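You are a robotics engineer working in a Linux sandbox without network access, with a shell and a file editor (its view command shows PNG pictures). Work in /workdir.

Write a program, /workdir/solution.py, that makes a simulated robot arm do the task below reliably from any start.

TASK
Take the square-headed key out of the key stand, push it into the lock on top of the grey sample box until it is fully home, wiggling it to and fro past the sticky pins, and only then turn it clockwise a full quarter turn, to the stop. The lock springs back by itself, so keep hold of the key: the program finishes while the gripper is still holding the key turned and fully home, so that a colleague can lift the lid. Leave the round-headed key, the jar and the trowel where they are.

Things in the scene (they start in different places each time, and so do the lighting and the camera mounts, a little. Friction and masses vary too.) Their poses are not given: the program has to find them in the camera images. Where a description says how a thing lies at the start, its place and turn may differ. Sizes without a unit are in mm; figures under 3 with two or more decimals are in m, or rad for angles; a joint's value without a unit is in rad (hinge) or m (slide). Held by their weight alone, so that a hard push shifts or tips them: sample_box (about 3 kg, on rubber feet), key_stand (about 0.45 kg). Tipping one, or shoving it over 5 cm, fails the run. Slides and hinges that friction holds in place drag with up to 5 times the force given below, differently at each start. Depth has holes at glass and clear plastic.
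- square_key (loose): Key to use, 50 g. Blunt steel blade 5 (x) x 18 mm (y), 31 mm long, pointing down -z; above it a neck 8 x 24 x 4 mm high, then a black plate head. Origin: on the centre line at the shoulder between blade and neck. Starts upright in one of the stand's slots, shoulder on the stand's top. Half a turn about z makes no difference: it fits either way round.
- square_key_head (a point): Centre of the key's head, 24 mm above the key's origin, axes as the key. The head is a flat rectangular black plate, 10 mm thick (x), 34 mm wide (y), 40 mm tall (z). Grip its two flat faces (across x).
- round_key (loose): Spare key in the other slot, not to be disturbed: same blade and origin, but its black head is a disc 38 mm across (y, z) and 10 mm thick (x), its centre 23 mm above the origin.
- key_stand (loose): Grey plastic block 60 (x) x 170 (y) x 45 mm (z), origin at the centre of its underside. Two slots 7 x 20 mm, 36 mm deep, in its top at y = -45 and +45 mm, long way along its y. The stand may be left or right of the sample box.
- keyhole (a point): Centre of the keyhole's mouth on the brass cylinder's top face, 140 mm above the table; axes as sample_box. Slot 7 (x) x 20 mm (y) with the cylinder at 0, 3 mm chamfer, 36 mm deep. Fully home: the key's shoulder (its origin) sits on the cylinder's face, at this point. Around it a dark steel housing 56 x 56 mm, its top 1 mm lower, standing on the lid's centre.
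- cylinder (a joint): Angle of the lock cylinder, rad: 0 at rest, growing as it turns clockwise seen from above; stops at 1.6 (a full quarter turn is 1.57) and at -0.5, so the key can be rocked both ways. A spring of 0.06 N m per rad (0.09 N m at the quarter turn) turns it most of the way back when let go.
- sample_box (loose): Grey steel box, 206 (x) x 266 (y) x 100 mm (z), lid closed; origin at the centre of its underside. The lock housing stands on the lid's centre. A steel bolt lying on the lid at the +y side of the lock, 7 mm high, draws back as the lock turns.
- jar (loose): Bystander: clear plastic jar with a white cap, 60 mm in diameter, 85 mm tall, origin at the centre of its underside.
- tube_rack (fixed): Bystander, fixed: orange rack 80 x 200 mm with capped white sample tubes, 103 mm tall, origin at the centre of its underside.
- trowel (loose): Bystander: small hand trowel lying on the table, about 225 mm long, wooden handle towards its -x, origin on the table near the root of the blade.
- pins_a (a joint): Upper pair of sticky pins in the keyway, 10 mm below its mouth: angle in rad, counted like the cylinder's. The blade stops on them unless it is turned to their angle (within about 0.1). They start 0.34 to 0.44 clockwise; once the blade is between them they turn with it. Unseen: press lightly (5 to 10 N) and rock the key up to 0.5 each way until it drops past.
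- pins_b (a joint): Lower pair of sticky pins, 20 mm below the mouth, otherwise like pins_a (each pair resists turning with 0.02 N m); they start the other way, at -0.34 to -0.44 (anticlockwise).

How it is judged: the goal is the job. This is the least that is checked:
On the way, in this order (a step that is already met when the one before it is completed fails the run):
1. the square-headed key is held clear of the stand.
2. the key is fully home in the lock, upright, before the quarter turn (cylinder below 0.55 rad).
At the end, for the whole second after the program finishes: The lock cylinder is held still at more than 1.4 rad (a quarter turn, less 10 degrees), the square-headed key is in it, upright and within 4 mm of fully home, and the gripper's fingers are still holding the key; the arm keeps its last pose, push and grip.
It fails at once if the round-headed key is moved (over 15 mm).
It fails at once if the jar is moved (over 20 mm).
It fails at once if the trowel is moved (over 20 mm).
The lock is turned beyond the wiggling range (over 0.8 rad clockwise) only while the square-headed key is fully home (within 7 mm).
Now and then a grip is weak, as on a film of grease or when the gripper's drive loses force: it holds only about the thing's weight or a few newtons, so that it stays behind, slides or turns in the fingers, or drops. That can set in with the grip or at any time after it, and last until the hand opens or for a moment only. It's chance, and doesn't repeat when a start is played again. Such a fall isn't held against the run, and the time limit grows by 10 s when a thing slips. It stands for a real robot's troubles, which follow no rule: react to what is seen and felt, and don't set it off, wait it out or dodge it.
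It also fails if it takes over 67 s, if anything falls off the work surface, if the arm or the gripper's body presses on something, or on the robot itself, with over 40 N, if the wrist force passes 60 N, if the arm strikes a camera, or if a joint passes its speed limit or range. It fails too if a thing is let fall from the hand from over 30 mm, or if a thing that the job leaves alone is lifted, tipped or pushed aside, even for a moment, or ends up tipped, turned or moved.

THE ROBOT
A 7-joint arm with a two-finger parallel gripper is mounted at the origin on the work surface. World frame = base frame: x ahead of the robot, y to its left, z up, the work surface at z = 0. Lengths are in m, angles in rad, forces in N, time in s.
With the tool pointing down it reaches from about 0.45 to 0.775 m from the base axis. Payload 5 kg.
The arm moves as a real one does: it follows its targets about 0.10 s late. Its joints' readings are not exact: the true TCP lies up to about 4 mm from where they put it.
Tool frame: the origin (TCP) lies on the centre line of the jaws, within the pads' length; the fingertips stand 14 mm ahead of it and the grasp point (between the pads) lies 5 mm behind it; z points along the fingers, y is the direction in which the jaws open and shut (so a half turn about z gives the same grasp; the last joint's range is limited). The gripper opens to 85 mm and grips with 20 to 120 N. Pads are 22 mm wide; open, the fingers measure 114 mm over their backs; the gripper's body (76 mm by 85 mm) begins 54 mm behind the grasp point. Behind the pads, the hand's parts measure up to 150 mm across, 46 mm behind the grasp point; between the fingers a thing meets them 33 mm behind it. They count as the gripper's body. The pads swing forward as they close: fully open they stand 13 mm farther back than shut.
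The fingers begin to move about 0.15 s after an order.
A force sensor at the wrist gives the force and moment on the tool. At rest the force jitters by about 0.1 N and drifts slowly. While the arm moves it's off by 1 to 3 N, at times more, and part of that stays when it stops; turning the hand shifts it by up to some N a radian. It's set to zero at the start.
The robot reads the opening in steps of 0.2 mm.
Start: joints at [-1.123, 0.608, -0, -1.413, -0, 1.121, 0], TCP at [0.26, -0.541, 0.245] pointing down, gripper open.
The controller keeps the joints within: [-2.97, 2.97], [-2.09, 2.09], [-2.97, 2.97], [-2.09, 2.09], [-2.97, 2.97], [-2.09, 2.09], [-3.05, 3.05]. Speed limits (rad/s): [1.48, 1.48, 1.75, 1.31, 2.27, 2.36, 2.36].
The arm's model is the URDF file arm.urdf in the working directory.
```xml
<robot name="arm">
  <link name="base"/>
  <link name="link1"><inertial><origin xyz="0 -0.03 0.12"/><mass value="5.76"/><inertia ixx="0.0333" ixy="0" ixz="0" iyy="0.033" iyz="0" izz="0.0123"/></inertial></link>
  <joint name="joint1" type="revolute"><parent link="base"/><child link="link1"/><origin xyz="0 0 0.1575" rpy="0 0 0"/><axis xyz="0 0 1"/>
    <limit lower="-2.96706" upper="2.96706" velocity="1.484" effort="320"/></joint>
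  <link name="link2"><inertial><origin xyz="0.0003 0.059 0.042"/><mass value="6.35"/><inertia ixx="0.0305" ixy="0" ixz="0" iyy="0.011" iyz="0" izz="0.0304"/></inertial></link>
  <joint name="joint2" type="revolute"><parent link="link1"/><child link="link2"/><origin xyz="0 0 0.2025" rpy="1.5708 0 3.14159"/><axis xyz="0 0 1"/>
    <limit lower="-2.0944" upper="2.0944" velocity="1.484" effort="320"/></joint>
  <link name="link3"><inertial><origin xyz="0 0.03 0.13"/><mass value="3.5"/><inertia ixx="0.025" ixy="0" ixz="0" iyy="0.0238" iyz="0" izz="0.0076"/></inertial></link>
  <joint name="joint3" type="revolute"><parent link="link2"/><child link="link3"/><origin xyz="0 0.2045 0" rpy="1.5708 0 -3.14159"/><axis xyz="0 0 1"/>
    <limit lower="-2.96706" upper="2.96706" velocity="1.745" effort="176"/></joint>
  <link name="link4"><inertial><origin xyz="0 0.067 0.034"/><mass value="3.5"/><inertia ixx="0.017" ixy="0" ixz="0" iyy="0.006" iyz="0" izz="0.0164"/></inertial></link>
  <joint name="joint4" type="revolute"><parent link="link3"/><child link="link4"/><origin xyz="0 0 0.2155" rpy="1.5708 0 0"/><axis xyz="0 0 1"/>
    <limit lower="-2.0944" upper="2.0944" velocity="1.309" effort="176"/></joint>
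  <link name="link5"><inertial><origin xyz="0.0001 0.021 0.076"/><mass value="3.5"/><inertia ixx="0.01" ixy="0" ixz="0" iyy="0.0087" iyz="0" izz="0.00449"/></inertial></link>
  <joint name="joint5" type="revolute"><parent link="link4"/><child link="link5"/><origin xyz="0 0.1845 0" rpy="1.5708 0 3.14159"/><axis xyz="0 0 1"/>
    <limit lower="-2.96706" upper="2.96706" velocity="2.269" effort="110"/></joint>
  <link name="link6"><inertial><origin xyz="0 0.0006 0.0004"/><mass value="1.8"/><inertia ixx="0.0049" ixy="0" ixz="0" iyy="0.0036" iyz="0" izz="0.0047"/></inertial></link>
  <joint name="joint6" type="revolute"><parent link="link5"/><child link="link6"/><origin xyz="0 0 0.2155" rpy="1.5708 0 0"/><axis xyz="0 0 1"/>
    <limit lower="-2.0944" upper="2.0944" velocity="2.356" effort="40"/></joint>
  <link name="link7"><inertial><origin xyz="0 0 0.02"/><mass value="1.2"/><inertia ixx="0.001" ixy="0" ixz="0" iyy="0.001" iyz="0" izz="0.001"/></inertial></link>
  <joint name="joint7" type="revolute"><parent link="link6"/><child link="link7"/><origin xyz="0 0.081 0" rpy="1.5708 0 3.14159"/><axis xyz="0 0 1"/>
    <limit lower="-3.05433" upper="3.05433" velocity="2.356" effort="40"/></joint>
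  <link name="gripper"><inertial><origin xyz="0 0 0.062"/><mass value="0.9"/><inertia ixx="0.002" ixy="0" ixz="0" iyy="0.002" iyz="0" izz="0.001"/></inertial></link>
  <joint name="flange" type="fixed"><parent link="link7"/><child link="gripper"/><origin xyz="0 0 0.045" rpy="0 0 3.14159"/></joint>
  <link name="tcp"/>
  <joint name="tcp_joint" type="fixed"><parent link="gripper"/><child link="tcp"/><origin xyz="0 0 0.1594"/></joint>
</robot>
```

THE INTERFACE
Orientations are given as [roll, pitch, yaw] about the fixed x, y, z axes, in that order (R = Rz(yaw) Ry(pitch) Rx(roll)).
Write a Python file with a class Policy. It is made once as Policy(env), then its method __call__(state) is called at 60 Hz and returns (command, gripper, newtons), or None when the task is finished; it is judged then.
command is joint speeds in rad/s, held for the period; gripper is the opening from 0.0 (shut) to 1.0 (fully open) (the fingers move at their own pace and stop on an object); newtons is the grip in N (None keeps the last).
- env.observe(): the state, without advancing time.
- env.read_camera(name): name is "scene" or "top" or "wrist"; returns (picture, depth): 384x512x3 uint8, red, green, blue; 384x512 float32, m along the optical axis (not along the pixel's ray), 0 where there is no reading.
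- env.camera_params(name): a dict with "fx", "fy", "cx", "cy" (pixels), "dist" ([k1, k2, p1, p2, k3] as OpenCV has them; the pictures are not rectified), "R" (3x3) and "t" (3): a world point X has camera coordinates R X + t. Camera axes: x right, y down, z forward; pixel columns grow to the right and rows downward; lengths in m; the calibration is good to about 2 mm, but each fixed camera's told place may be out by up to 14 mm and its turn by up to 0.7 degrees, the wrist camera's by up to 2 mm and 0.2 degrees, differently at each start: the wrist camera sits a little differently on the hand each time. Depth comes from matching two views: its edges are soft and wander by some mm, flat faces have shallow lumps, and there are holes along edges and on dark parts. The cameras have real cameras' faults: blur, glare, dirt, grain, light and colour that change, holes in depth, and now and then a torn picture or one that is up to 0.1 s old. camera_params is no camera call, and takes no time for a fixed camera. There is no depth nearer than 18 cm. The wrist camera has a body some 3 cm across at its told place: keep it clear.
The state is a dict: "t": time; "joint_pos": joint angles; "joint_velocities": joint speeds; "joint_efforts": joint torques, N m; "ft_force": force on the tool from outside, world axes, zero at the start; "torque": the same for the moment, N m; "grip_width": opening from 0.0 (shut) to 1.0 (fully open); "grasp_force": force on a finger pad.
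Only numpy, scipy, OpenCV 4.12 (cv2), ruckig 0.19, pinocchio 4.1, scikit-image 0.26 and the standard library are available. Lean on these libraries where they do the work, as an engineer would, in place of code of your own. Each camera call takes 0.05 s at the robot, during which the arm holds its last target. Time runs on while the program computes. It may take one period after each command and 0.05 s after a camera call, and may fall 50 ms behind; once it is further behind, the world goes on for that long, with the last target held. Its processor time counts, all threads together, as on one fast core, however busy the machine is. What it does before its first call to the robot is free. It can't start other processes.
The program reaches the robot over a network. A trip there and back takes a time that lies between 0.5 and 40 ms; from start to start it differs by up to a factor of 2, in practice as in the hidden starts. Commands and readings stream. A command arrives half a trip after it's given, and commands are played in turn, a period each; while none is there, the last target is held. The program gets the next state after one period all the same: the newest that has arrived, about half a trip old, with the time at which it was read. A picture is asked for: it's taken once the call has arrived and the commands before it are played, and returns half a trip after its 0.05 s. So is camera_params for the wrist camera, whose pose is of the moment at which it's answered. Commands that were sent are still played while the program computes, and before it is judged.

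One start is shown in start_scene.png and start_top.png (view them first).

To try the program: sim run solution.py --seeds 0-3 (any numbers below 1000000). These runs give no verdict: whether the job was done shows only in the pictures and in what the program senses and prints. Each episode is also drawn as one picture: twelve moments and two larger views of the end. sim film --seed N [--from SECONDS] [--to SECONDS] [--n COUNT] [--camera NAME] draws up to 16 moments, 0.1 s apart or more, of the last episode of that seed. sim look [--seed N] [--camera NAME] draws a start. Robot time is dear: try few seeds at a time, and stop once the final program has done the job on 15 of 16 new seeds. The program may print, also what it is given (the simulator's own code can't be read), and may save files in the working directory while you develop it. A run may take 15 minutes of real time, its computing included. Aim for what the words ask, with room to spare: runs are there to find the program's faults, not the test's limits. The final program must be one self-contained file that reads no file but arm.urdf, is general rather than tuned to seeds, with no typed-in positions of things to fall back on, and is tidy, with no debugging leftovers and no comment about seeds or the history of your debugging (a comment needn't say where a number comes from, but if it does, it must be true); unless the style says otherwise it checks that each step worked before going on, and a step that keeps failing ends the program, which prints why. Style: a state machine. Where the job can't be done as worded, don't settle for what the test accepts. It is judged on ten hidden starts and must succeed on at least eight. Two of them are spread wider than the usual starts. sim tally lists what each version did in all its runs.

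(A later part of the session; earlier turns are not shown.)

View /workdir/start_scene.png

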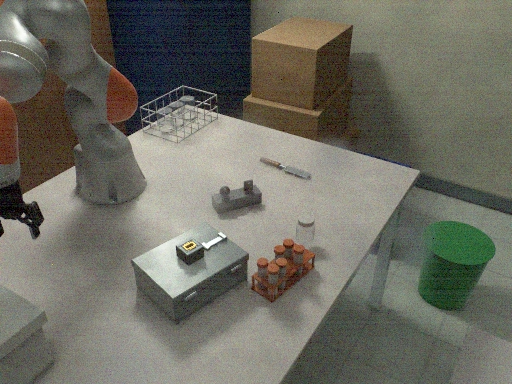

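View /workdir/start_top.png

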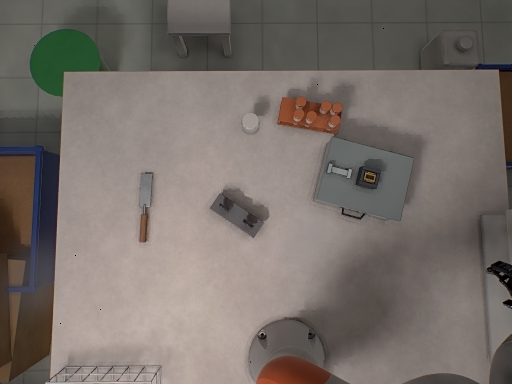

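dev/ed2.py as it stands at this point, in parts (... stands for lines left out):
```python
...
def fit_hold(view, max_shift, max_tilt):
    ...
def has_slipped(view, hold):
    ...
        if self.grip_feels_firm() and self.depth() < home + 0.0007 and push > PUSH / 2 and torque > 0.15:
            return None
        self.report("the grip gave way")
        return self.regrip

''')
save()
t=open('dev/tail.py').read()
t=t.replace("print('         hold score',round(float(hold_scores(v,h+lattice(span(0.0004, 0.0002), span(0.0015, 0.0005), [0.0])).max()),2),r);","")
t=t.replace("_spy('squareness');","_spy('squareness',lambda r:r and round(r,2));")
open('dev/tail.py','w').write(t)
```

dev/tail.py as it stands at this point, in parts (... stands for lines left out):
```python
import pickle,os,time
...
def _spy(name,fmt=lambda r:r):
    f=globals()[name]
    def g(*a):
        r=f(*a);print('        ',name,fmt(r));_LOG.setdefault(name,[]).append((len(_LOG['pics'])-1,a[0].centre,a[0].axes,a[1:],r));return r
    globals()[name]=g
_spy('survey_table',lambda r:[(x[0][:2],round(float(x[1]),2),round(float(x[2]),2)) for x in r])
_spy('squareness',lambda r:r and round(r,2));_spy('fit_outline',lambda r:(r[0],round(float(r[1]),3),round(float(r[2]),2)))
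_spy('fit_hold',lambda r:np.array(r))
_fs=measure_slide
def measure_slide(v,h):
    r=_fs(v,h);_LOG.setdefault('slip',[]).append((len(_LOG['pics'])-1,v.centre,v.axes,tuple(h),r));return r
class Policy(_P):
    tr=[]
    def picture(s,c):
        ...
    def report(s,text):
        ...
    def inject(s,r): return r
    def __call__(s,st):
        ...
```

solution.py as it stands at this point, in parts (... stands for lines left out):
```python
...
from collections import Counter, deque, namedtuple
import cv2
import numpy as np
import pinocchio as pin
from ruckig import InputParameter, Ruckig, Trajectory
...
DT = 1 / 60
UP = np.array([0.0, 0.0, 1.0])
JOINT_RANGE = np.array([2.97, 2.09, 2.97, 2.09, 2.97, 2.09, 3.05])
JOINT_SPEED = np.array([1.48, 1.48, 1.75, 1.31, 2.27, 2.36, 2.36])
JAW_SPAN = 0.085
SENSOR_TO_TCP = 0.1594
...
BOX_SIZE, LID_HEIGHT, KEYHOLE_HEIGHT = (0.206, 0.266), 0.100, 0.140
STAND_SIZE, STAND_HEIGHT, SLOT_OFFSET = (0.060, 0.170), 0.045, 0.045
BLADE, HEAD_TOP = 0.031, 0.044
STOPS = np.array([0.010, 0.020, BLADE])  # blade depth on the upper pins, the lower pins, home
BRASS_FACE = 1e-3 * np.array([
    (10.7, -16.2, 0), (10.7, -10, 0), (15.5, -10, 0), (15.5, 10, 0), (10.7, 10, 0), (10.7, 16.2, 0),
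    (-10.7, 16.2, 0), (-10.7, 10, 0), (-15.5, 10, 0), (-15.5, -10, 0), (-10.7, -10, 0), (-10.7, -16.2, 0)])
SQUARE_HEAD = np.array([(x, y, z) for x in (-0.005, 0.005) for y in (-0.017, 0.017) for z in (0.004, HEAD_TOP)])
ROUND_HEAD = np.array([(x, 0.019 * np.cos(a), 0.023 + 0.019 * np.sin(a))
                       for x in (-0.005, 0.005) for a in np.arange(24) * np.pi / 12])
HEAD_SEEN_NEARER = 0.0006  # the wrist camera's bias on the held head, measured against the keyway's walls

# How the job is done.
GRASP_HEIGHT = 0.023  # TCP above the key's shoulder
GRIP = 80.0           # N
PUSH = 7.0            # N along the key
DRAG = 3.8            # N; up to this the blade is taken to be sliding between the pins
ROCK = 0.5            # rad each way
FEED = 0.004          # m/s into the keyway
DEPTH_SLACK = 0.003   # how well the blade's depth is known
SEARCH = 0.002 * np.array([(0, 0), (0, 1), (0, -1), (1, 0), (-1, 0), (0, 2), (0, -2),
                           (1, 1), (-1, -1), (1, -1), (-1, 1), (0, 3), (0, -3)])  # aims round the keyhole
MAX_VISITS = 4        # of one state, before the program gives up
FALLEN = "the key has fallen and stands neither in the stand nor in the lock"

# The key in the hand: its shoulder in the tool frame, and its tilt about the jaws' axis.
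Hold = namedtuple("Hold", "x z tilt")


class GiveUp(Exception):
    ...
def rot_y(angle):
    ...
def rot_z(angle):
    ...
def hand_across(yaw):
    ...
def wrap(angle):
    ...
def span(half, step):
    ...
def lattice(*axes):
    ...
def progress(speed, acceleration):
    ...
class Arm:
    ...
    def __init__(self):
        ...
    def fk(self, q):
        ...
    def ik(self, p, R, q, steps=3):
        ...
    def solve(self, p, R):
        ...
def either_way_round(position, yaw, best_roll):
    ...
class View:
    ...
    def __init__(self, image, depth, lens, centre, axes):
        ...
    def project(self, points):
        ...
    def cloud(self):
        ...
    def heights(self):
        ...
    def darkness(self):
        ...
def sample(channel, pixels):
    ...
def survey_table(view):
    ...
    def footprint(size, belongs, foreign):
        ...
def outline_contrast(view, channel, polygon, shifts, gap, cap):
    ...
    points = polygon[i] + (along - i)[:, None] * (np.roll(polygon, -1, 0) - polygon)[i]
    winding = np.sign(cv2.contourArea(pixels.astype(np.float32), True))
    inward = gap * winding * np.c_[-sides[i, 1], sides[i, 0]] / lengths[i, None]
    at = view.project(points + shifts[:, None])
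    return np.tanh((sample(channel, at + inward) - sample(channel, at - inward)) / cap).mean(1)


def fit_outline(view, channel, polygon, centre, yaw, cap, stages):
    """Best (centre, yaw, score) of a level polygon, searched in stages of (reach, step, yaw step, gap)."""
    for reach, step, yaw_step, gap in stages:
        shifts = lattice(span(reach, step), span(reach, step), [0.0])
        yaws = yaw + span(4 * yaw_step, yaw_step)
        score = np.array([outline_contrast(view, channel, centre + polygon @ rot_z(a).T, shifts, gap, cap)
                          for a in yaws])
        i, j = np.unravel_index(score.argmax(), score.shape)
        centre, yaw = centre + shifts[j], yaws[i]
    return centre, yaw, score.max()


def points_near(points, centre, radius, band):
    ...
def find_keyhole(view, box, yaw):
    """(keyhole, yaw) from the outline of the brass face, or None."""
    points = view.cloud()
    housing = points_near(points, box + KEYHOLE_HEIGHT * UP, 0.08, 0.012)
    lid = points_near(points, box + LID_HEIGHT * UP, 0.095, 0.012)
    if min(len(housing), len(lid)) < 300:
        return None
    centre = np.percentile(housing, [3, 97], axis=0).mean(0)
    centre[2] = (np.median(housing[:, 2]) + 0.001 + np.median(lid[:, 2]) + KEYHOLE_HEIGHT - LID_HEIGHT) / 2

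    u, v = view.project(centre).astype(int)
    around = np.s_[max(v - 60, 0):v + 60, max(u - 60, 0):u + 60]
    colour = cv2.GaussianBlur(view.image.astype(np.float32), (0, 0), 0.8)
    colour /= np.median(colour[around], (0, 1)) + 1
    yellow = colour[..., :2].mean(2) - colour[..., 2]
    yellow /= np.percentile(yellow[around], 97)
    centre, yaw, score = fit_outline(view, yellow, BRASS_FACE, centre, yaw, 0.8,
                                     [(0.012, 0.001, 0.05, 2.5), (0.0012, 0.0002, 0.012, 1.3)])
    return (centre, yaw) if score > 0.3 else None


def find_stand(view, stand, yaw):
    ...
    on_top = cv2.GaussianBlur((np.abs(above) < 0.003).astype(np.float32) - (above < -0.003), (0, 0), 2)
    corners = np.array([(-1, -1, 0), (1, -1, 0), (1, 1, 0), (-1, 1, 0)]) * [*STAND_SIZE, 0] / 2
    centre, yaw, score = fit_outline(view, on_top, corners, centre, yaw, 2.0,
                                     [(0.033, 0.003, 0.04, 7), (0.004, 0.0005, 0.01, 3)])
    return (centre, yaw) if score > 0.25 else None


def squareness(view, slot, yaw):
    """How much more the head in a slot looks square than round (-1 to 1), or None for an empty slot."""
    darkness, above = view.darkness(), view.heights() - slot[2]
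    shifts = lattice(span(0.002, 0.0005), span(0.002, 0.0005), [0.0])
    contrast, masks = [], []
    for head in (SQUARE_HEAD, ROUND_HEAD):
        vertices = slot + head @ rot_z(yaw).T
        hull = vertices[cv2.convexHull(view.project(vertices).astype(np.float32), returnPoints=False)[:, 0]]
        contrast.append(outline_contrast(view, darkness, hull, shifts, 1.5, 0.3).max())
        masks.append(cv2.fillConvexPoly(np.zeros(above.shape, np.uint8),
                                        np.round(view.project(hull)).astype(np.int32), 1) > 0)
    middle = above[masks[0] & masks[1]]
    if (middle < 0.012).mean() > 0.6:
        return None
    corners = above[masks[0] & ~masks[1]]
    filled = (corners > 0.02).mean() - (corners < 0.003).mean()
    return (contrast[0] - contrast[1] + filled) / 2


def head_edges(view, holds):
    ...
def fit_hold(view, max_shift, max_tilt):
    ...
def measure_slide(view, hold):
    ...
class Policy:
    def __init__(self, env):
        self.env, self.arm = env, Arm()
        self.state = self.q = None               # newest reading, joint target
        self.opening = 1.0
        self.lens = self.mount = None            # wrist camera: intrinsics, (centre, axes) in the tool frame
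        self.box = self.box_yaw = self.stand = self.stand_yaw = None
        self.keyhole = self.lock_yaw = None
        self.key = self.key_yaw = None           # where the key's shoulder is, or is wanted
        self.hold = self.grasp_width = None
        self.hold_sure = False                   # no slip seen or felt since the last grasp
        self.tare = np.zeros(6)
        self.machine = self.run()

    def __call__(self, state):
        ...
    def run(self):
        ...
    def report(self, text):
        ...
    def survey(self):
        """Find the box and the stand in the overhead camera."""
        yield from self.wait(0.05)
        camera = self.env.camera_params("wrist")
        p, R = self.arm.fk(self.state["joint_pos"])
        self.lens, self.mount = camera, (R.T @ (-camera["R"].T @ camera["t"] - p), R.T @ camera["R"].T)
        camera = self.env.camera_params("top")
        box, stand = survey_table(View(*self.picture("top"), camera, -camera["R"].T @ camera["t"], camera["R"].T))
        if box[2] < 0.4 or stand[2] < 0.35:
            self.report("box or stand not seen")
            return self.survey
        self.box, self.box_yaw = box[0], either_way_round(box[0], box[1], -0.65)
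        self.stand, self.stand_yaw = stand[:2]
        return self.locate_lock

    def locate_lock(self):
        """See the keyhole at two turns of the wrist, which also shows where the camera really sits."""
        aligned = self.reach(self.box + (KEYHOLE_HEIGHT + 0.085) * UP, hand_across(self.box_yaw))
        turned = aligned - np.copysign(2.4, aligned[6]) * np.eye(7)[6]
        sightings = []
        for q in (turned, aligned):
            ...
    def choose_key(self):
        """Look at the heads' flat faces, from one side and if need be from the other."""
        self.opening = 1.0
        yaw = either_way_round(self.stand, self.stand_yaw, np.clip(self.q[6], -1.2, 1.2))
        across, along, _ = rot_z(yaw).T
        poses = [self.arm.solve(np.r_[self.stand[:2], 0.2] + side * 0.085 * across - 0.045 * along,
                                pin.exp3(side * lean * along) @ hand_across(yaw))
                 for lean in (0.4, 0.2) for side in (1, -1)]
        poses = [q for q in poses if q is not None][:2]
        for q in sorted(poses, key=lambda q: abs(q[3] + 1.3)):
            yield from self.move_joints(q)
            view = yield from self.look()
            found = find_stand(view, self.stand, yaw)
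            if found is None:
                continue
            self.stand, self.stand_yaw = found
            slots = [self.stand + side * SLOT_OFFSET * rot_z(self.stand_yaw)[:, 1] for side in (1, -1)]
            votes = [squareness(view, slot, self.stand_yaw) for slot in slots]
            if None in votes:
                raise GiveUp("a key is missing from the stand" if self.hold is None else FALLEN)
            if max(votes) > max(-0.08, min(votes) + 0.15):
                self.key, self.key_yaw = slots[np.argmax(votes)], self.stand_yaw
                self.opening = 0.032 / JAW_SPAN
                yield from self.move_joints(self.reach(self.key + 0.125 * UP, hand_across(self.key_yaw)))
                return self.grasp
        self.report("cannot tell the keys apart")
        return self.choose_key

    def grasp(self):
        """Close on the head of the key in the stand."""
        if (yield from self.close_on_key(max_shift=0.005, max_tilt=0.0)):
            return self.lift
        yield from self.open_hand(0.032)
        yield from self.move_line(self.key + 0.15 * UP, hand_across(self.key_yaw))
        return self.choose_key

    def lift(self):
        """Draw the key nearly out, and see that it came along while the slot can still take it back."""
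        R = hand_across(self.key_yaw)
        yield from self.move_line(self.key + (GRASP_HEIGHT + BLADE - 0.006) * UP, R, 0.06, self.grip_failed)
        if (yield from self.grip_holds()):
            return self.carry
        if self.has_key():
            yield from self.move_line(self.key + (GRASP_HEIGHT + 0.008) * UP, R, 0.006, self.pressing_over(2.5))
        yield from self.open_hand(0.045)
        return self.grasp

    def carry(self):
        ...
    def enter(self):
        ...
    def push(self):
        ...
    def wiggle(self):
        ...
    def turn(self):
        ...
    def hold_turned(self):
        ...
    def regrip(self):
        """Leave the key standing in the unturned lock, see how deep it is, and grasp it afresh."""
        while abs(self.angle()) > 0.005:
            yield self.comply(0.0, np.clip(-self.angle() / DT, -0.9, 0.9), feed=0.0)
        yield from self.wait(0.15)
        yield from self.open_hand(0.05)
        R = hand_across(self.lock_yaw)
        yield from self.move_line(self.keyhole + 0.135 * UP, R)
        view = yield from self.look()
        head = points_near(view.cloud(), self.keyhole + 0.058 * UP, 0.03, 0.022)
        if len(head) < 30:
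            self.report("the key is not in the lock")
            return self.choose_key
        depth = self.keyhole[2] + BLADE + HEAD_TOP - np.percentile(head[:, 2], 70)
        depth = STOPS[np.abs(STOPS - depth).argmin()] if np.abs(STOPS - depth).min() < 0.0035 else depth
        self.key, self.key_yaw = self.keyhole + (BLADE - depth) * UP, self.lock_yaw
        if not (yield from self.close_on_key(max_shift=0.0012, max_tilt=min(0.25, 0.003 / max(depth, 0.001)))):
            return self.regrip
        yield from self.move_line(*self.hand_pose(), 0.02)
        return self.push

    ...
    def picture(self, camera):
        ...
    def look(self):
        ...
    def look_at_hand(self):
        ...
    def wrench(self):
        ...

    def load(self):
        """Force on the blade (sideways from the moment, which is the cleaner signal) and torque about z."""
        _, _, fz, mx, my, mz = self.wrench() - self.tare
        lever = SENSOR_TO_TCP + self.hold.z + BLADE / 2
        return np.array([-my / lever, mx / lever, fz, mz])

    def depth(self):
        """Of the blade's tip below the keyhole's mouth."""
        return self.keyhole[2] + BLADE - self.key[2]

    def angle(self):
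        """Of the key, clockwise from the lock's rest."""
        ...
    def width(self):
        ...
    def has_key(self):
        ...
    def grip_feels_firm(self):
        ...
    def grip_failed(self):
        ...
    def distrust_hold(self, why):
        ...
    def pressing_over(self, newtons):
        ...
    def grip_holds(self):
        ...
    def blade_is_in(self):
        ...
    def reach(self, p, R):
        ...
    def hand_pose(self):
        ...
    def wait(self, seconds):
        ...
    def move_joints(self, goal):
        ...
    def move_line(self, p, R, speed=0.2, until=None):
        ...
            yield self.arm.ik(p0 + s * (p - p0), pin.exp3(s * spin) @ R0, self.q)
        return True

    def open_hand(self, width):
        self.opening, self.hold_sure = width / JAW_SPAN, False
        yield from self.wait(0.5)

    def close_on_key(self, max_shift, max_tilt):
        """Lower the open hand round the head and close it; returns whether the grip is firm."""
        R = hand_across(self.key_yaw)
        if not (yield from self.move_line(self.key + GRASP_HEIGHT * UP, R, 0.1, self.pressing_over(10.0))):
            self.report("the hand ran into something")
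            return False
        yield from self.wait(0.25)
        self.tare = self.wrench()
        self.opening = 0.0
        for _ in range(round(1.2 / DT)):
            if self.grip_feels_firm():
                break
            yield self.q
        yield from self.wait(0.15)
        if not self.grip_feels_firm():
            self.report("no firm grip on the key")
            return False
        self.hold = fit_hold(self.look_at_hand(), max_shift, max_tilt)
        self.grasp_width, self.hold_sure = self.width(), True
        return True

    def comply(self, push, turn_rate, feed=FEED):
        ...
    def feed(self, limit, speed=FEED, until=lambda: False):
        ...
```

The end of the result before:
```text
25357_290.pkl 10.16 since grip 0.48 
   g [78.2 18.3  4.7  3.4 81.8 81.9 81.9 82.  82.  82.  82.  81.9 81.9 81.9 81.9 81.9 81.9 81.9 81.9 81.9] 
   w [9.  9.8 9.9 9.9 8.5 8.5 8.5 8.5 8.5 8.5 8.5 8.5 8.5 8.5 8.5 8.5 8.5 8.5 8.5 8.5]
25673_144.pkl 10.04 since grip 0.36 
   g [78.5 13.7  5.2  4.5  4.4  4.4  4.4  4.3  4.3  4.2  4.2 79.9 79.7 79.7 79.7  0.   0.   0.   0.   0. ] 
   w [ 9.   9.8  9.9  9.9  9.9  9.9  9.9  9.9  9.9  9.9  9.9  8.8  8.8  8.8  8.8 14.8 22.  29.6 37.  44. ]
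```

```bash
cd /workdir; python - <<'E'
import pickle,glob,numpy as np
np.set_printoptions(precision=1,suppress=True,linewidth=220)
for f,t0 in (('25640_290',9.6),('25405_195',10.9),('25673_144',9.6)):
    tr=pickle.load(open(f'/workdir/dev/log/{f}.pkl','rb'))['tr'];k=np.nonzero(tr[:,0]>t0)[0][:70:2]
    print(f,'\n g',tr[k,16],'\n w',tr[k,15],'\n z',tr[k,7]*1e3)
for f in sorted(glob.glob('/workdir/dev/log/*.pkl')):
    tr=pickle.load(open(f,'rb'))['tr'];g=tr[:,16];print(f[-13:],((g>0.3)&(g<60)).sum(),end='; ')
E
sim tally
```

```text
25640_290 
 g [ 0.   0.8 78.7 78.6 78.6 78.6 78.6  2.5  1.6  1.4  1.4  1.4  1.4  1.4  1.4  1.4  1.3  1.3  1.3  1.3  1.3  1.3  1.3  1.3  1.3  1.3  1.3  1.2  1.2  1.2  1.2  1.2  1.2  1.2  1.2] 
 w [16.2 11.3  9.   9.   9.   9.   9.   9.9  9.9  9.9  9.9  9.9  9.9  9.9  9.9  9.9  9.9  9.9  9.9  9.9  9.9  9.9  9.9  9.9  9.9  9.9  9.9  9.9  9.9  9.9  9.9  9.9  9.9  9.9  9.9] 
 z [69.2 69.2 69.3 69.3 69.3 69.3 69.3 69.2 69.2 69.2 69.2 69.2 69.2 69.2 69.2 69.3 69.5 69.7 69.8 70.  70.2 70.4 70.7 70.8 71.1 71.2 71.4 71.6 71.8 72.  72.2 72.4 72.6 72.8 73. ]
25405_195 
 g [ 0.  50.1 78.7 78.6 78.6 78.6  5.7  2.2  1.4  1.3  1.2  1.2  1.2  1.1  1.   1.   0.9  0.9  0.8  1.   1.1  1.2  1.2  1.2  1.2  1.2  1.2  1.2  1.2  1.2  1.2  1.2  1.2  1.2  1.2] 
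 w [13.8  9.1  8.8  8.8  8.8  8.8  9.9  9.9  9.9  9.9  9.9  9.9  9.9  9.9  9.9  9.9  9.9  9.9  9.9  9.9  9.9  9.9  9.9  9.9  9.9  9.9  9.9  9.9  9.9  9.9  9.9  9.9  9.9  9.9  9.9] 
 z [71.2 71.2 71.3 71.3 71.3 71.3 71.2 71.2 71.2 71.3 71.5 72.  72.9 74.2 75.8 77.6 79.5 81.5 83.5 85.5 87.5 89.4 91.3 92.9 94.2 95.1 95.6 95.9 96.1 96.1 96.1 96.1 96.2 96.1 96. ]
25673_144 
 g [ 0.   0.  52.9 78.5 78.5 78.5 78.5 78.5 78.5 23.6  8.3  5.2  4.6  4.5  4.4  4.4  4.4  4.4  4.3  4.3  4.3  4.2  4.2  4.2  4.2 79.7 79.7 79.7 79.7 79.7  0.   0.   0.   0.   0. ] 
 w [18.7 13.8  9.3  9.   9.   9.   9.   9.   9.   9.6  9.9  9.9  9.9  9.9  9.9  9.9  9.9  9.9  9.9  9.9  9.9  9.9  9.9  9.9  9.9  8.8  8.8  8.8  8.8  8.8 12.4 17.1 22.  27.  31.9] 
 z [69.3 69.3 69.3 69.3 69.4 69.4 69.4 69.4 69.4 69.3 69.4 69.4 69.4 69.5 69.5 69.5 69.5 69.6 69.8 69.9 70.1 70.3 70.5 70.7 70.9 71.1 71.3 71.4 71.5 71.5 71.5 71.6 71.6 71.6 71.6]
25078_204.pkl 1; 25078_295.pkl 1; 25079_100.pkl 1; 25091_130.pkl 5; 25195_214.pkl 1; 25196_180.pkl 1; 25197_130.pkl 1; 25202_290.pkl 3; 25231_195.pkl 1; 25232_370.pkl 1; 25234_144.pkl 2; 25237_245.pkl 2; 25346_214.pkl 1; 25352_180.pkl 2; 25357_290.pkl 17; 25360_130.pkl 2; 25380_144.pkl 2; 25405_195.pkl 180; 25569_204.pkl 1; 25571_130.pkl 1; 25572_195.pkl 2; 25572_290.pkl 2; 25636_180.pkl 2; 25637_214.pkl 66; 25639_130.pkl 2; 25640_290.pkl 111; 25673_144.pkl 39; version 1, dev/probe0.py: 2 runs, on seeds 0-1; peak wrist force 0 N, highest fall 0 mm, largest shift of a thing to be left alone 0 mm
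version 2, dev/probe1.py: 3 runs, on seeds 0-1,6; peak wrist force 4 N, highest fall 0 mm, largest shift of a thing to be left alone 0 mm
version 3, dev/probe2.py: 2 runs, on seeds 2-3; peak wrist force 9 N, highest fall 0 mm, largest shift of a thing to be left alone 2 mm
version 4, dev/dbg.py: 4 runs, on seeds 3-6; peak wrist force 11 N, highest fall 0 mm, largest shift of a thing to be left alone 4 mm
version 5, dev/dbg.py: 8 runs, on seeds 10-17; peak wrist force 12 N, highest fall 0 mm, largest shift of a thing to be left alone 4 mm
version 6, dev/dbg.py: 6 runs, on seeds 10-15; peak wrist force 39 N, highest fall 6 mm, largest shift of a thing to be left alone 0 mm
version 7, dev/dbg.py: 4 runs, on seeds 5,11-12,15; peak wrist force 8 N, highest fall 0 mm, largest shift of a thing to be left alone 0 mm
version 8, dev/dbg.py: 6 runs, on seeds 10-15; peak wrist force 12 N, highest fall 129 mm, largest shift of a thing to be left alone 0 mm
The program as it stands hasn't run.
```

```bash
cd /workdir; python - <<'E'
import pickle,glob,numpy as np
np.set_printoptions(precision=2,suppress=True,linewidth=220)
for f in sorted(glob.glob('/workdir/dev/log/*.pkl')):
    d=pickle.load(open(f,'rb'));tr=d['tr'];g=tr[:,16];i=np.argmax(g>70)
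    yaw=tr[i,4];R=np.array([[np.cos(yaw),np.sin(yaw)],[-np.sin(yaw),np.cos(yaw)]])
    L=np.c_[-tr[:,13],tr[:,12]]/.19@R.T
    a=L[i-8:i+3];b=L[i+25:i+130]
    print(f[-13:],'close',a[np.abs(a).max(1).argmax()],'held',L[i+10],'Tz',tr[i+10,14].round(3),'lift',b[np.abs(b).max(1).argmax()],'minFz',tr[i+25:i+130,11].min().round(1),'r',np.hypot(*tr[i,1:3]).round(2))
E
```

View /workdir/pics/film_11_5.png

```text
25078_204.pkl close [-1.03  0.46] held [-0.74  0.22] Tz 0.029 lift [-0.15 -0.25] minFz -2.7 r 0.6
25078_295.pkl close [-0.34  1.07] held [-0.3   0.81] Tz 0.001 lift [-0.13  0.01] minFz -2.8 r 0.51
25079_100.pkl close [-0.06  1.63] held [ 0.14 -0.27] Tz 0.004 lift [-0.02 -0.15] minFz -2.4 r 0.65
25091_130.pkl close [ 0.27 -2.61] held [-0.   -0.13] Tz -0.021 lift [-0.14  0.54] minFz -1.9 r 0.7
25195_214.pkl close [-1.49  0.57] held [-0.97  0.25] Tz 0.014 lift [-0.02 -0.1 ] minFz -3.3 r 0.59
25196_180.pkl close [0.21 2.22] held [0.34 1.28] Tz 0.002 lift [0.   0.12] minFz -2.1 r 0.52
25197_130.pkl close [-0.3  -0.74] held [-0.29  0.39] Tz 0.002 lift [-0.1  -0.07] minFz -2.9 r 0.63
25202_290.pkl close [-0.29  1.75] held [-0.17  1.09] Tz 0.004 lift [-0.    0.71] minFz -3.0 r 0.55
25231_195.pkl close [-0.03  1.78] held [-0.04  0.96] Tz 0.015 lift [ 0.1  -0.01] minFz -2.4 r 0.56
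25232_370.pkl close [-0.19  0.89] held [ 0.23 -0.18] Tz 0.009 lift [ 0.14 -0.04] minFz -3.5 r 0.7
25234_144.pkl close [0.3  2.18] held [0.2  1.65] Tz -0.0 lift [-0.03  1.08] minFz -2.7 r 0.49
25237_245.pkl close [-0.16  2.45] held [-0.01  0.03] Tz -0.016 lift [ 0.07 -0.94] minFz -2.2 r 0.58
25346_214.pkl close [-1.44  0.58] held [-0.97  0.23] Tz 0.02 lift [ 0.11 -0.04] minFz -3.2 r 0.59
25352_180.pkl close [0.14 2.03] held [0.01 0.25] Tz 0.001 lift [0.02 0.09] minFz -0.8 r 0.52
25357_290.pkl close [-0.12  1.74] held [-0.2   1.08] Tz -0.006 lift [-0.05  1.15] minFz -1.4 r 0.55
25360_130.pkl close [-0.3  -0.71] held [-0.29  0.41] Tz -0.005 lift [-0.01 -0.1 ] minFz -3.0 r 0.63
25380_144.pkl close [0.28 2.2 ] held [0.19 1.66] Tz 0.0 lift [-0.05  1.09] minFz -2.6 r 0.49
25405_195.pkl close [-0.02  1.83] held [ 0.09 -0.17] Tz 0.008 lift [ 0.07 -0.25] minFz -0.1 r 0.56
25569_204.pkl close [-1.03  0.46] held [-0.74  0.22] Tz 0.029 lift [-0.15 -0.25] minFz -2.7 r 0.6
25571_130.pkl close [-0.35  0.67] held [-0.28  0.38] Tz 0.003 lift [-0.08 -0.05] minFz -2.7 r 0.63
25572_195.pkl close [-0.18  1.92] held [-0.15  1.18] Tz 0.016 lift [0.05 0.89] minFz -2.4 r 0.56
25572_290.pkl close [-0.27  1.74] held [-0.22  1.08] Tz 0.0 lift [-0.04  0.7 ] minFz -2.8 r 0.55
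25636_180.pkl close [0.12 1.98] held [0.28 1.22] Tz 0.007 lift [0.01 0.1 ] minFz -2.2 r 0.52
25637_214.pkl close [-1.45  0.58] held [-1.    0.23] Tz 0.017 lift [-0.01 -0.12] minFz -3.1 r 0.59
25639_130.pkl close [-0.34 -0.72] held [-0.28  0.4 ] Tz -0.0 lift [-0.1   0.02] minFz -2.6 r 0.63
25640_290.pkl close [-0.32  1.75] held [-0.06 -0.04] Tz 0.0 lift [0.03 0.35] minFz -0.3 r 0.55
25673_144.pkl close [0.33 2.16] held [0.25 1.65] Tz -0.002 lift [0.13 1.46] minFz -1.0 r 0.49
```

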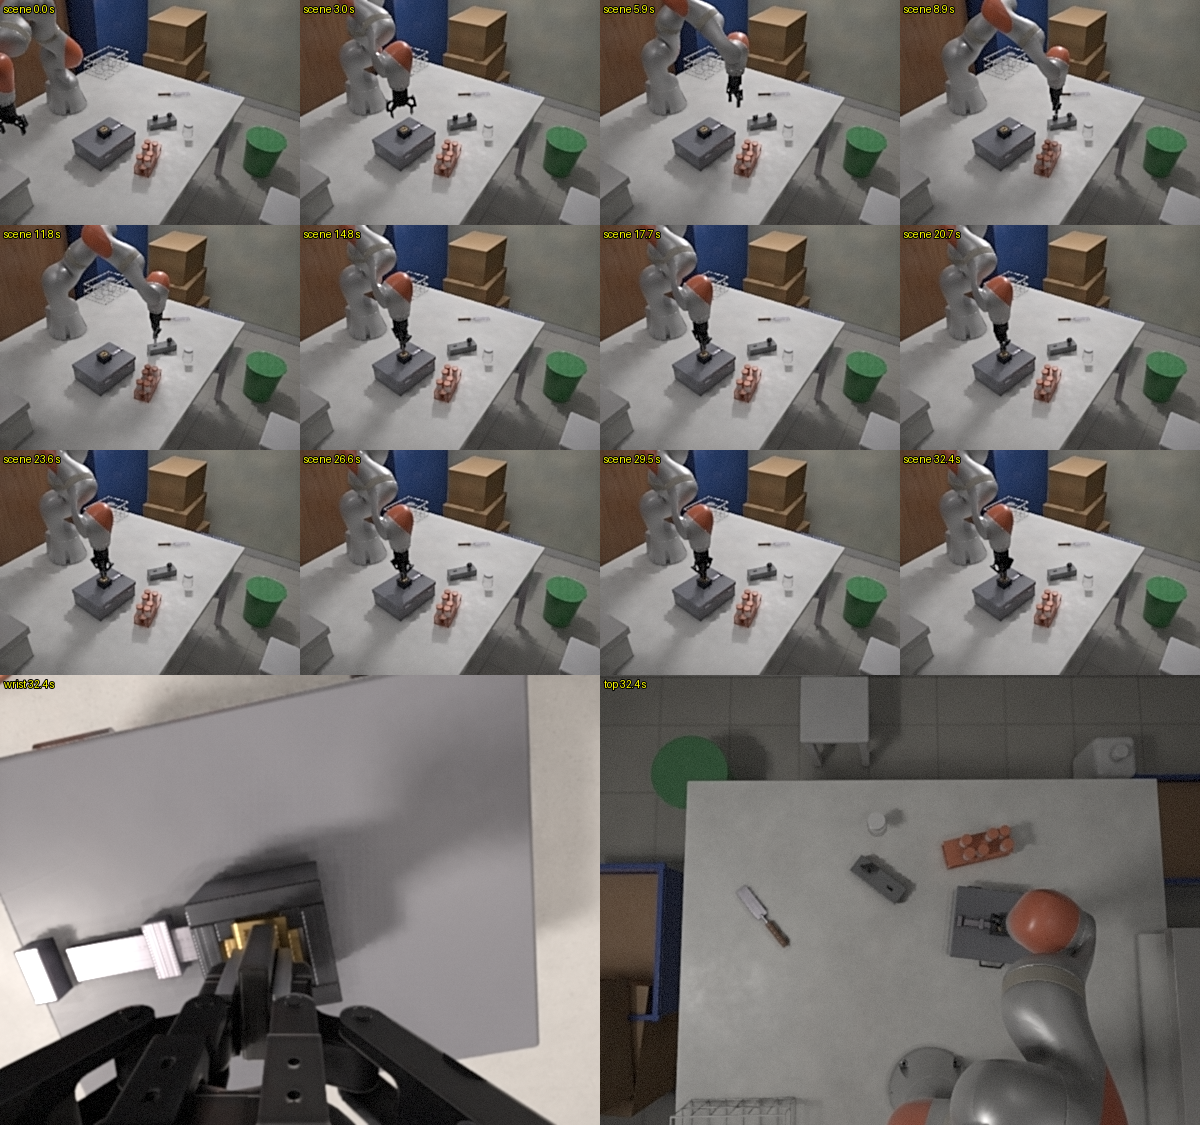

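```bash
cd /workdir; cat > dev/ed6.py <<'E'
exec(open('dev/ed.py').read())
between("def squareness","    middle = above",'''def silhouette(view, head, origin, yaw):
    vertices = origin + head @ rot_z(yaw).T
    return vertices[cv2.convexHull(view.project(vertices).astype(np.float32), returnPoints=False)[:, 0]]


def head_offset(view, key, yaw):
    """How far the square head, seen between the open fingers, stands from `key` (zero if unclear)."""
    shifts = lattice(span(0.005, 0.00025), span(0.004, 0.0005), [0.0]) @ rot_z(yaw).T
    score = outline_contrast(view, view.darkness(), silhouette(view, SQUARE_HEAD, key, yaw), shifts, 3.0, 0.5)
    return shifts[score.argmax()] * (score.max() > 0.3)


def squareness(view, slot, yaw):
    """How much more the head in a slot looks square than round (-1 to 1), or None for an empty slot."""
    darkness, above = view.darkness(), view.heights() - slot[2]
    shifts = lattice(span(0.002, 0.0005), span(0.002, 0.0005), [0.0])
    contrast, masks = [], []
    for head in (SQUARE_HEAD, ROUND_HEAD):
        hull = silhouette(view, head, slot, yaw)
        contrast.append(outline_contrast(view, darkness, hull, shifts, 1.5, 0.3).max())
        masks.append(cv2.fillConvexPoly(np.zeros(above.shape, np.uint8),
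                                        np.round(view.project(hull)).astype(np.int32), 1) > 0)
''')
between("    def grasp(self)","    def lift",'''    def grasp(self):
        """Centre the fingers on the head, so that they do not shove the light stand, and close them."""
        if (yield from self.straddle_key()):
            view = yield from self.look()
            self.key = self.key + head_offset(view, self.key, self.key_yaw)
            if (yield from self.straddle_key()) and (yield from self.close_on_key(0.005, 0.0)):
                return self.lift
        yield from self.open_hand(READY)
        yield from self.move_line(self.key + 0.15 * UP, hand_across(self.key_yaw))
        return self.choose_key

''')
rep("self.opening = 0.032 / JAW_SPAN","self.opening = READY / JAW_SPAN")
rep("GRIP = 80.0 ","READY = 0.034         # opening for coming down round the head\nGRIP = 80.0 ")
rep("MAX_VISITS = 4 ","MAX_VISITS = 5 ")
rep('''        if self.has_key():
            yield from self.move_line(self.key + (GRASP_HEIGHT + 0.008) * UP, R, 0.006, self.pressing_over(2.5))
        yield from self.open_hand(0.045)
''','''        low = self.key + (GRASP_HEIGHT + 0.008) * UP
        if self.has_key() and self.arm.fk(self.q)[0][2] > low[2]:
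            yield from self.move_line(low, R, 0.006, self.pressing_over(2.5))
        yield from self.open_hand(READY)
''')
rep('''        if not (yield from self.close_on_key(max_shift=0.0012, max_tilt=min(0.25, 0.003 / max(depth, 0.001)))):
''','''        max_tilt = min(0.25, 0.003 / max(depth, 0.001))
        if not ((yield from self.straddle_key()) and (yield from self.close_on_key(0.0012, max_tilt))):
''')
between("    def close_on_key","        self.opening = 0.0\n",'''    def straddle_key(self):
        """Bring the open fingers round the head; returns whether they got there."""
        if (yield from self.move_line(self.key + GRASP_HEIGHT * UP, hand_across(self.key_yaw), 0.1,
                                      self.pressing_over(10.0))):
            return True
        self.report("the hand ran into something")
        return False

    def close_on_key(self, max_shift, max_tilt):
        """Close gently, and see how the key lies in the hand; returns whether the grip is firm."""
        self.opening = 0.019 / JAW_SPAN
        yield from self.wait(0.3)
        self.tare = self.wrench()
        for width in np.arange(0.019, 0.008, -0.025 * DT):
            self.opening = width / JAW_SPAN
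            yield self.q
''')
save()
t=open('dev/tail.py').read().replace("_spy('fit_hold'","_spy('head_offset',lambda r:np.round(r*1e3,2));_spy('fit_hold'");open('dev/tail.py','w').write(t)
E
python dev/ed6.py; cat solution.py dev/tail.py > dev/dbg.py; sim run dev/dbg.py --seeds 6,17,20,21 > dev/out.txt; grep -v -e 'fit_outline' -e 'survey' -e ' locate_lock' -e 'drawn' -e push -e wiggle dev/out.txt | cut -c1-150; sim tally | tail -2
cat > dev/close.py <<'E'
import sys;sys.path.insert(0,'.')
from solution import *
import pickle
np.set_printoptions(precision=2,suppress=True,linewidth=220)
ims=[]
for f in sys.argv[1:]:
    d=pickle.load(open(f,'rb'));tr=d['tr'];g=tr[:,16];i=np.argmax(g>70)
    yaw=tr[i,4];R=np.array([[np.cos(yaw),np.sin(yaw)],[-np.sin(yaw),np.cos(yaw)]])
    L=np.c_[-tr[:,13],tr[:,12]]/.19@R.T;a=L[i-20:i+3]
    k,c,ax,(key,yaw),r=d['head_offset'][0];v=View(*d['pics'][k][2:4],d['lens'],c,ax)
    print(f[-13:],'offset',r@rot_z(yaw)*1e3,'close',a[np.abs(a).max(1).argmax()],'held',L[i+10])
    im=cv2.resize((255*(v.image[...,::-1]/np.percentile(v.image[200:370,190:260],99)).clip(0,1)**.7).astype('u1'),None,fx=2,fy=2,interpolation=cv2.INTER_CUBIC)
    for u in v.project(silhouette(v,SQUARE_HEAD,key+r,yaw)): cv2.circle(im,tuple((2*u+.5).astype(int).tolist()),2,(0,0,255),-1)
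    ims.append(im[380:768,350:550])
ims+=[ims[0]*0]*(-len(ims)%8)
cv2.imwrite('dev/a.png',np.vstack([np.hstack(ims[i:i+8]) for i in range(0,len(ims),8)]))
E
python dev/close.py $(grep -o '/workdir/dev/log.*pkl' dev/out.txt)
```

View /workdir/dev/a.png

```text
seed 6: ran (39.99 s, 0.52 s of it while the program computed)
  peaks (forces smoothed over 0.04 s; joint_speed as a share of its limit): {'wrist_N': 8.81, 'joint_speed': 0.7}
  printed:
      5.4 s  choose_key
             squareness 0.03
             squareness -0.48
      8.2 s  grasp
             head_offset [0.25 0.05 0.  ]
             fit_hold [-0.0012  0.023   0.    ]
     11.2 s  lift
     11.4 s  the grip has weakened
     12.0 s  grasp
             head_offset [-1.97 -0.37  0.  ]
             fit_hold [-0.0012  0.023   0.    ]
     13.8 s  lift
     13.9 s  the grip has weakened
     14.6 s  grasp
             head_offset [-1.97 -0.37  0.  ]
             fit_hold [-0.0012  0.023   0.    ]
     16.4 s  lift
     17.3 s  carry
     19.8 s  enter
     33.9 s  turn  depth 32.7 ang -0.24 load [-0.02 -0.23  6.99 -0.05] off [ 0.1 -0.9]
     38.1 s  hold_turned  depth 32.7 ang 1.77 load [0.48 0.58 7.07 0.44] off [-0.8  0.1]
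     38.7 s  done: the key is held home and turned to the stop  depth 32.7 ang 1.77 load [0.26 0.39 7.11 0.55] off [-0.8  0.1]
            log /workdir/dev/log/25831_130.pkl
seed 17: ran (35.95 s, 0.51 s of it while the program computed)
  peaks (forces smoothed over 0.04 s; joint_speed as a share of its limit): {'wrist_N': 9.51, 'joint_speed': 0.7}
  printed:
      5.6 s  choose_key
             squareness -0.21
             squareness 0.13
      9.1 s  grasp
             head_offset [-0.87  1.43  0.  ]
             fit_hold [-0.0006  0.023   0.    ]
     12.2 s  lift
     13.2 s  carry
     16.2 s  enter
     29.9 s  turn  depth 30.4 ang -0.27 load [-0.25  0.05  6.58 -0.  ] off [-0.2  0. ]
     34.0 s  hold_turned  depth 30.5 ang 1.76 load [-0.05 -0.45  7.35  0.35] off [-0.1 -0.3]
     34.6 s  done: the key is held home and turned to the stop  depth 30.5 ang 1.76 load [ 0.03 -0.48  7.15  0.47] off [-0.1 -0.3]
            log /workdir/dev/log/25822_245.pkl
seed 20: ran (34.56 s, 0.53 s of it while the program computed)
  peaks (forces smoothed over 0.04 s; joint_speed as a share of its limit): {'wrist_N': 9.98, 'joint_speed': 0.7}
  printed:
      4.8 s  choose_key
             squareness -0.18
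             squareness 0.12
      8.1 s  grasp
             head_offset [-1.45  3.86  0.  ]
             fit_hold [-0.003  0.023  0.   ]
     11.2 s  lift
     12.2 s  carry
     14.9 s  enter
     28.4 s  turn  depth 31.0 ang -0.29 load [-0.06  0.32  6.53 -0.05] off [-0.2  0.2]
     32.7 s  hold_turned  depth 31.0 ang 1.77 load [ 0.1  -0.56  7.16  0.39] off [-0.1  0.1]
     33.3 s  done: the key is held home and turned to the stop  depth 31.0 ang 1.77 load [ 0.02 -0.5   7.03  0.5 ] off [-0.1  0. ]
            log /workdir/dev/log/25824_214.pkl
seed 21: ran (35.53 s, 0.52 s of it while the program computed)
  peaks (forces smoothed over 0.04 s; joint_speed as a share of its limit): {'wrist_N': 10.18, 'joint_speed': 0.7}
  printed:
      5.6 s  choose_key
             squareness -0.19
             squareness 0.16
      9.0 s  grasp
             head_offset [-0.51  0.99  0.  ]
             fit_hold [-0.0006  0.023   0.    ]
     12.0 s  lift
     13.0 s  carry
     15.9 s  enter
     29.4 s  turn  depth 31.3 ang -0.25 load [ 0.01 -0.43  6.72 -0.09] off [-0.3 -0.3]
     33.6 s  hold_turned  depth 31.3 ang 1.77 load [0.33 0.51 6.87 0.42] off [-0.5 -0.1]
     34.2 s  done: the key is held home and turned to the stop  depth 31.3 ang 1.77 load [0.32 0.37 6.92 0.54] off [-0.5 -0.1]
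            log /workdir/dev/log/25823_220.pkl
4 run
version 9, dev/dbg.py: 4 runs, on seeds 6,17,20-21; peak wrist force 10 N, highest fall 0 mm, largest shift of a thing to be left alone 7 mm
The program as it stands hasn't run.
25831_130.pkl offset [0.25 0.   0.  ] close [-0.21 -0.99] held [-0.23 -0.81]
25822_245.pkl offset [-0.75  1.5   0.  ] close [-0.02  1.87] held [0.5  1.02]
25824_214.pkl offset [-1.  4.  0.] close [-0.34  1.31] held [-0.32  0.99]
25823_220.pkl offset [-1.   0.5  0. ] close [-0.18  1.4 ] held [-0.16  1.11]
```

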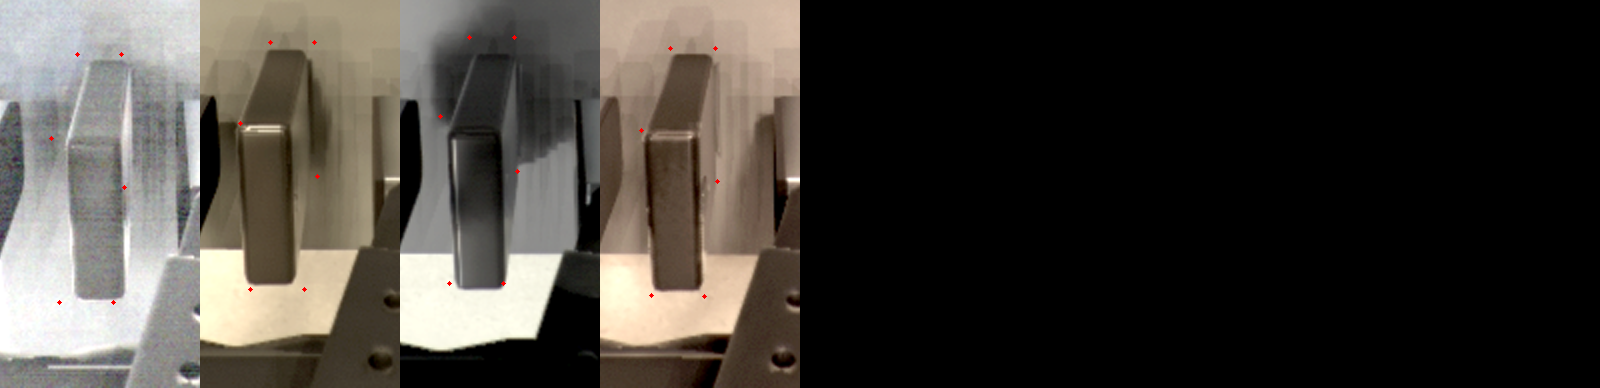

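```bash
cd /workdir; cat > dev/ed7.py <<'E'
exec(open('dev/ed.py').read())
between("def silhouette","def squareness","")
rep("        hull = silhouette(view, head, slot, yaw)\n","""        vertices = slot + head @ rot_z(yaw).T
        hull = vertices[cv2.convexHull(view.project(vertices).astype(np.float32), returnPoints=False)[:, 0]]
""")
between("            slots = [self.stand","    def lift",'''            votes = {side: squareness(view, self.slot(side), self.stand_yaw) for side in (1, -1)}
            if None in votes.values():
                raise GiveUp("a key is missing from the stand" if self.hold is None else FALLEN)
            self.side = max(votes, key=votes.get)
            if votes[self.side] > max(-0.08, votes[-self.side] + 0.15):
                return self.locate_key
        self.report("cannot tell the keys apart")
        return self.choose_key

    def locate_key(self):
        """Measure the stand from straight above, so that the fingers close without shoving it."""
        self.opening = READY / JAW_SPAN
        yield from self.move_joints(self.reach(self.slot(-1) + 0.15 * UP, hand_across(self.stand_yaw)))
        view = yield from self.look()
        found = find_stand(view, self.stand, self.stand_yaw)
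        if found is None or np.linalg.norm(found[0] - self.stand) > 0.008:
            self.report("the two sightings of the stand disagree")
            return self.choose_key
        self.stand, self.stand_yaw = found
        self.key, self.key_yaw = self.slot(self.side), self.stand_yaw
        yield from self.move_line(self.key + 0.085 * UP, hand_across(self.key_yaw))
        return self.grasp

    def grasp(self):
        """Close on the head of the key in the stand."""
        if (yield from self.close_on_key(max_shift=0.005, max_tilt=0.0)):
            return self.lift
        yield from self.open_hand(READY)
        yield from self.move_line(self.key + 0.15 * UP, hand_across(self.key_yaw))
        return self.choose_key

''')
rep('''        max_tilt = min(0.25, 0.003 / max(depth, 0.001))
        if not ((yield from self.straddle_key()) and (yield from self.close_on_key(0.0012, max_tilt))):
''','''        if not (yield from self.close_on_key(max_shift=0.0012, max_tilt=0.003 / max(depth, 0.012))):
''')
between("    def straddle_key","        self.opening = 0.019",'''    def close_on_key(self, max_shift, max_tilt):
        """Lower the open hand round the head, close it gently and see how the key lies in it.
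        Returns whether the grip is firm."""
        if not (yield from self.move_line(self.key + GRASP_HEIGHT * UP, hand_across(self.key_yaw), 0.1,
                                          self.pressing_over(10.0))):
            self.report("the hand ran into something")
            return False
''')
rep("    def depth(self):",'''    def slot(self, side):
        return self.stand + side * SLOT_OFFSET * rot_z(self.stand_yaw)[:, 1]

    def depth(self):''')
rep("        self.keyhole = self.lock_yaw = None\n","        self.side = None                         # of the stand, where the square-headed key is\n        self.keyhole = self.lock_yaw = None\n")
save()
t=open('dev/tail.py').read().replace("_spy('head_offset',lambda r:np.round(r*1e3,2));","");open('dev/tail.py','w').write(t)
E
python dev/ed7.py
cat > dev/short.py <<'E'

_D=Policy
class Policy(_D):
    def grasp(s):
        yield from s.move_line(s.key + GRASP_HEIGHT * UP, hand_across(s.key_yaw), 0.1)
        v=yield from s.look();_LOG['head_offset']=[(len(_LOG['pics'])-1,v.centre,v.axes,(s.key,s.key_yaw),np.zeros(3))]
        return (yield from _D.grasp(s))
    def carry(s):
        yield s.q
E
sed -i 's/v.project(silhouette(v,SQUARE_HEAD,key+r,yaw))/v.project(key+SQUARE_HEAD@rot_z(yaw).T)/' dev/close.py
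cat solution.py dev/tail.py dev/short.py > dev/dbg.py; sim run dev/dbg.py --seeds 4,6,16,17 > dev/out.txt; grep -v -e 'survey' -e ' locate_lock' -e 'drawn' dev/out.txt | cut -c1-150; sim tally | tail -2;python dev/close.py $(grep -o '/workdir/dev/log.*pkl' dev/out.txt)
```

View /workdir/dev/a.png

```text
seed 4: ran (15.04 s, 0.5 s of it while the program computed)
  peaks (forces smoothed over 0.04 s; joint_speed as a share of its limit): {'wrist_N': 3.06, 'joint_speed': 0.7}
  printed:
             fit_outline (array([0.558 , 0.0944, 0.1402]), -0.256, 0.6)
             fit_outline (array([0.5572, 0.0956, 0.1401]), -0.256, 0.61)
      5.3 s  choose_key
             fit_outline (array([ 0.63  , -0.2085,  0.0442]), -0.005, 0.6)
             squareness 0.1
             squareness -0.44
      7.1 s  locate_key
             fit_outline (array([ 0.631, -0.208,  0.045]), 0.005, 0.52)
     10.2 s  grasp
             fit_hold [0.0008 0.023  0.    ]
     12.6 s  lift
     13.6 s  carry
     13.7 s  done: the key is held home and turned to the stop  depth 126.1 ang -0.26 load [ 0.01  0.02 -0.88  0.01] off [  73.4 -257.8]
            log /workdir/dev/log/25888_100.pkl
seed 6: ran (14.89 s, 0.54 s of it while the program computed)
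  peaks (forces smoothed over 0.04 s; joint_speed as a share of its limit): {'wrist_N': 3.2, 'joint_speed': 0.7}
  printed:
             fit_outline (array([0.6278, 0.1309, 0.1425]), -0.085, 0.65)
             fit_outline (array([0.6281, 0.1309, 0.1424]), -0.073, 0.63)
      5.4 s  choose_key
             fit_outline (array([ 0.678 , -0.234 ,  0.0463]), 0.195, 0.57)
             squareness 0.1
             squareness -0.51
      7.1 s  locate_key
             fit_outline (array([ 0.679 , -0.2335,  0.0472]), 0.195, 0.54)
     10.0 s  grasp
             fit_hold [0.0002 0.023  0.    ]
     12.4 s  lift
     13.4 s  carry
     13.6 s  done: the key is held home and turned to the stop  depth 126.2 ang -0.27 load [ 0.1   0.01 -0.55 -0.  ] off [  42.4 -320.3]
            log /workdir/dev/log/25888_130.pkl
seed 16: ran (14.02 s, 0.53 s of it while the program computed)
  peaks (forces smoothed over 0.04 s; joint_speed as a share of its limit): {'wrist_N': 3.39, 'joint_speed': 0.7}
  printed:
             fit_outline (array([ 0.5651, -0.3572,  0.1425]), -0.093, 0.65)
             fit_outline (array([ 0.5644, -0.359 ,  0.1424]), -0.105, 0.65)
      4.6 s  choose_key
             fit_outline (array([0.6395, 0.242 , 0.0465]), 0.613, 0.62)
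             squareness -0.47
             squareness 0.15
      6.5 s  locate_key
             fit_outline (array([0.6405, 0.2425, 0.047 ]), 0.603, 0.53)
      9.2 s  grasp
             fit_hold [0.001 0.023 0.   ]
     11.6 s  lift
     12.6 s  carry
     12.7 s  done: the key is held home and turned to the stop  depth 126.4 ang -0.70 load [ 0.   -0.02 -0.73  0.01] off [100.9 563.7]
            log /workdir/dev/log/25887_370.pkl
seed 17: ran (15.27 s, 0.53 s of it while the program computed)
  peaks (forces smoothed over 0.04 s; joint_speed as a share of its limit): {'wrist_N': 3.68, 'joint_speed': 0.7}
  printed:
             fit_outline (array([0.4647, 0.2285, 0.1422]), -0.093, 0.61)
             fit_outline (array([0.4632, 0.2307, 0.1421]), -0.081, 0.58)
      5.7 s  choose_key
             fit_outline (array([ 0.4945, -0.257 ,  0.0478]), 0.085, 0.48)
             squareness -0.2
             squareness 0.14
      7.6 s  locate_key
             fit_outline (array([ 0.492 , -0.2575,  0.0469]), 0.085, 0.54)
     10.4 s  grasp
             fit_hold [0.0006 0.023  0.    ]
     12.8 s  lift
     13.8 s  carry
     14.0 s  done: the key is held home and turned to the stop  depth 126.2 ang -0.17 load [ 0.02 -0.02 -0.93  0.01] off [  32.3 -531.7]
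            log /workdir/dev/log/25887_245.pkl
4 run
version 10, dev/dbg.py: 4 runs, on seeds 4,6,16-17; peak wrist force 4 N, highest fall 0 mm, largest shift of a thing to be left alone 0 mm
The program as it stands hasn't run.
25888_100.pkl offset [0. 0. 0.] close [ 0.03 -2.1 ] held [0.21 0.28]
25888_130.pkl offset [0. 0. 0.] close [0.34 0.98] held [0.25 0.6 ]
25887_370.pkl offset [0. 0. 0.] close [0.5  0.97] held [0.36 0.57]
25887_245.pkl offset [0. 0. 0.] close [0.79 1.07] held [0.68 0.83]
```

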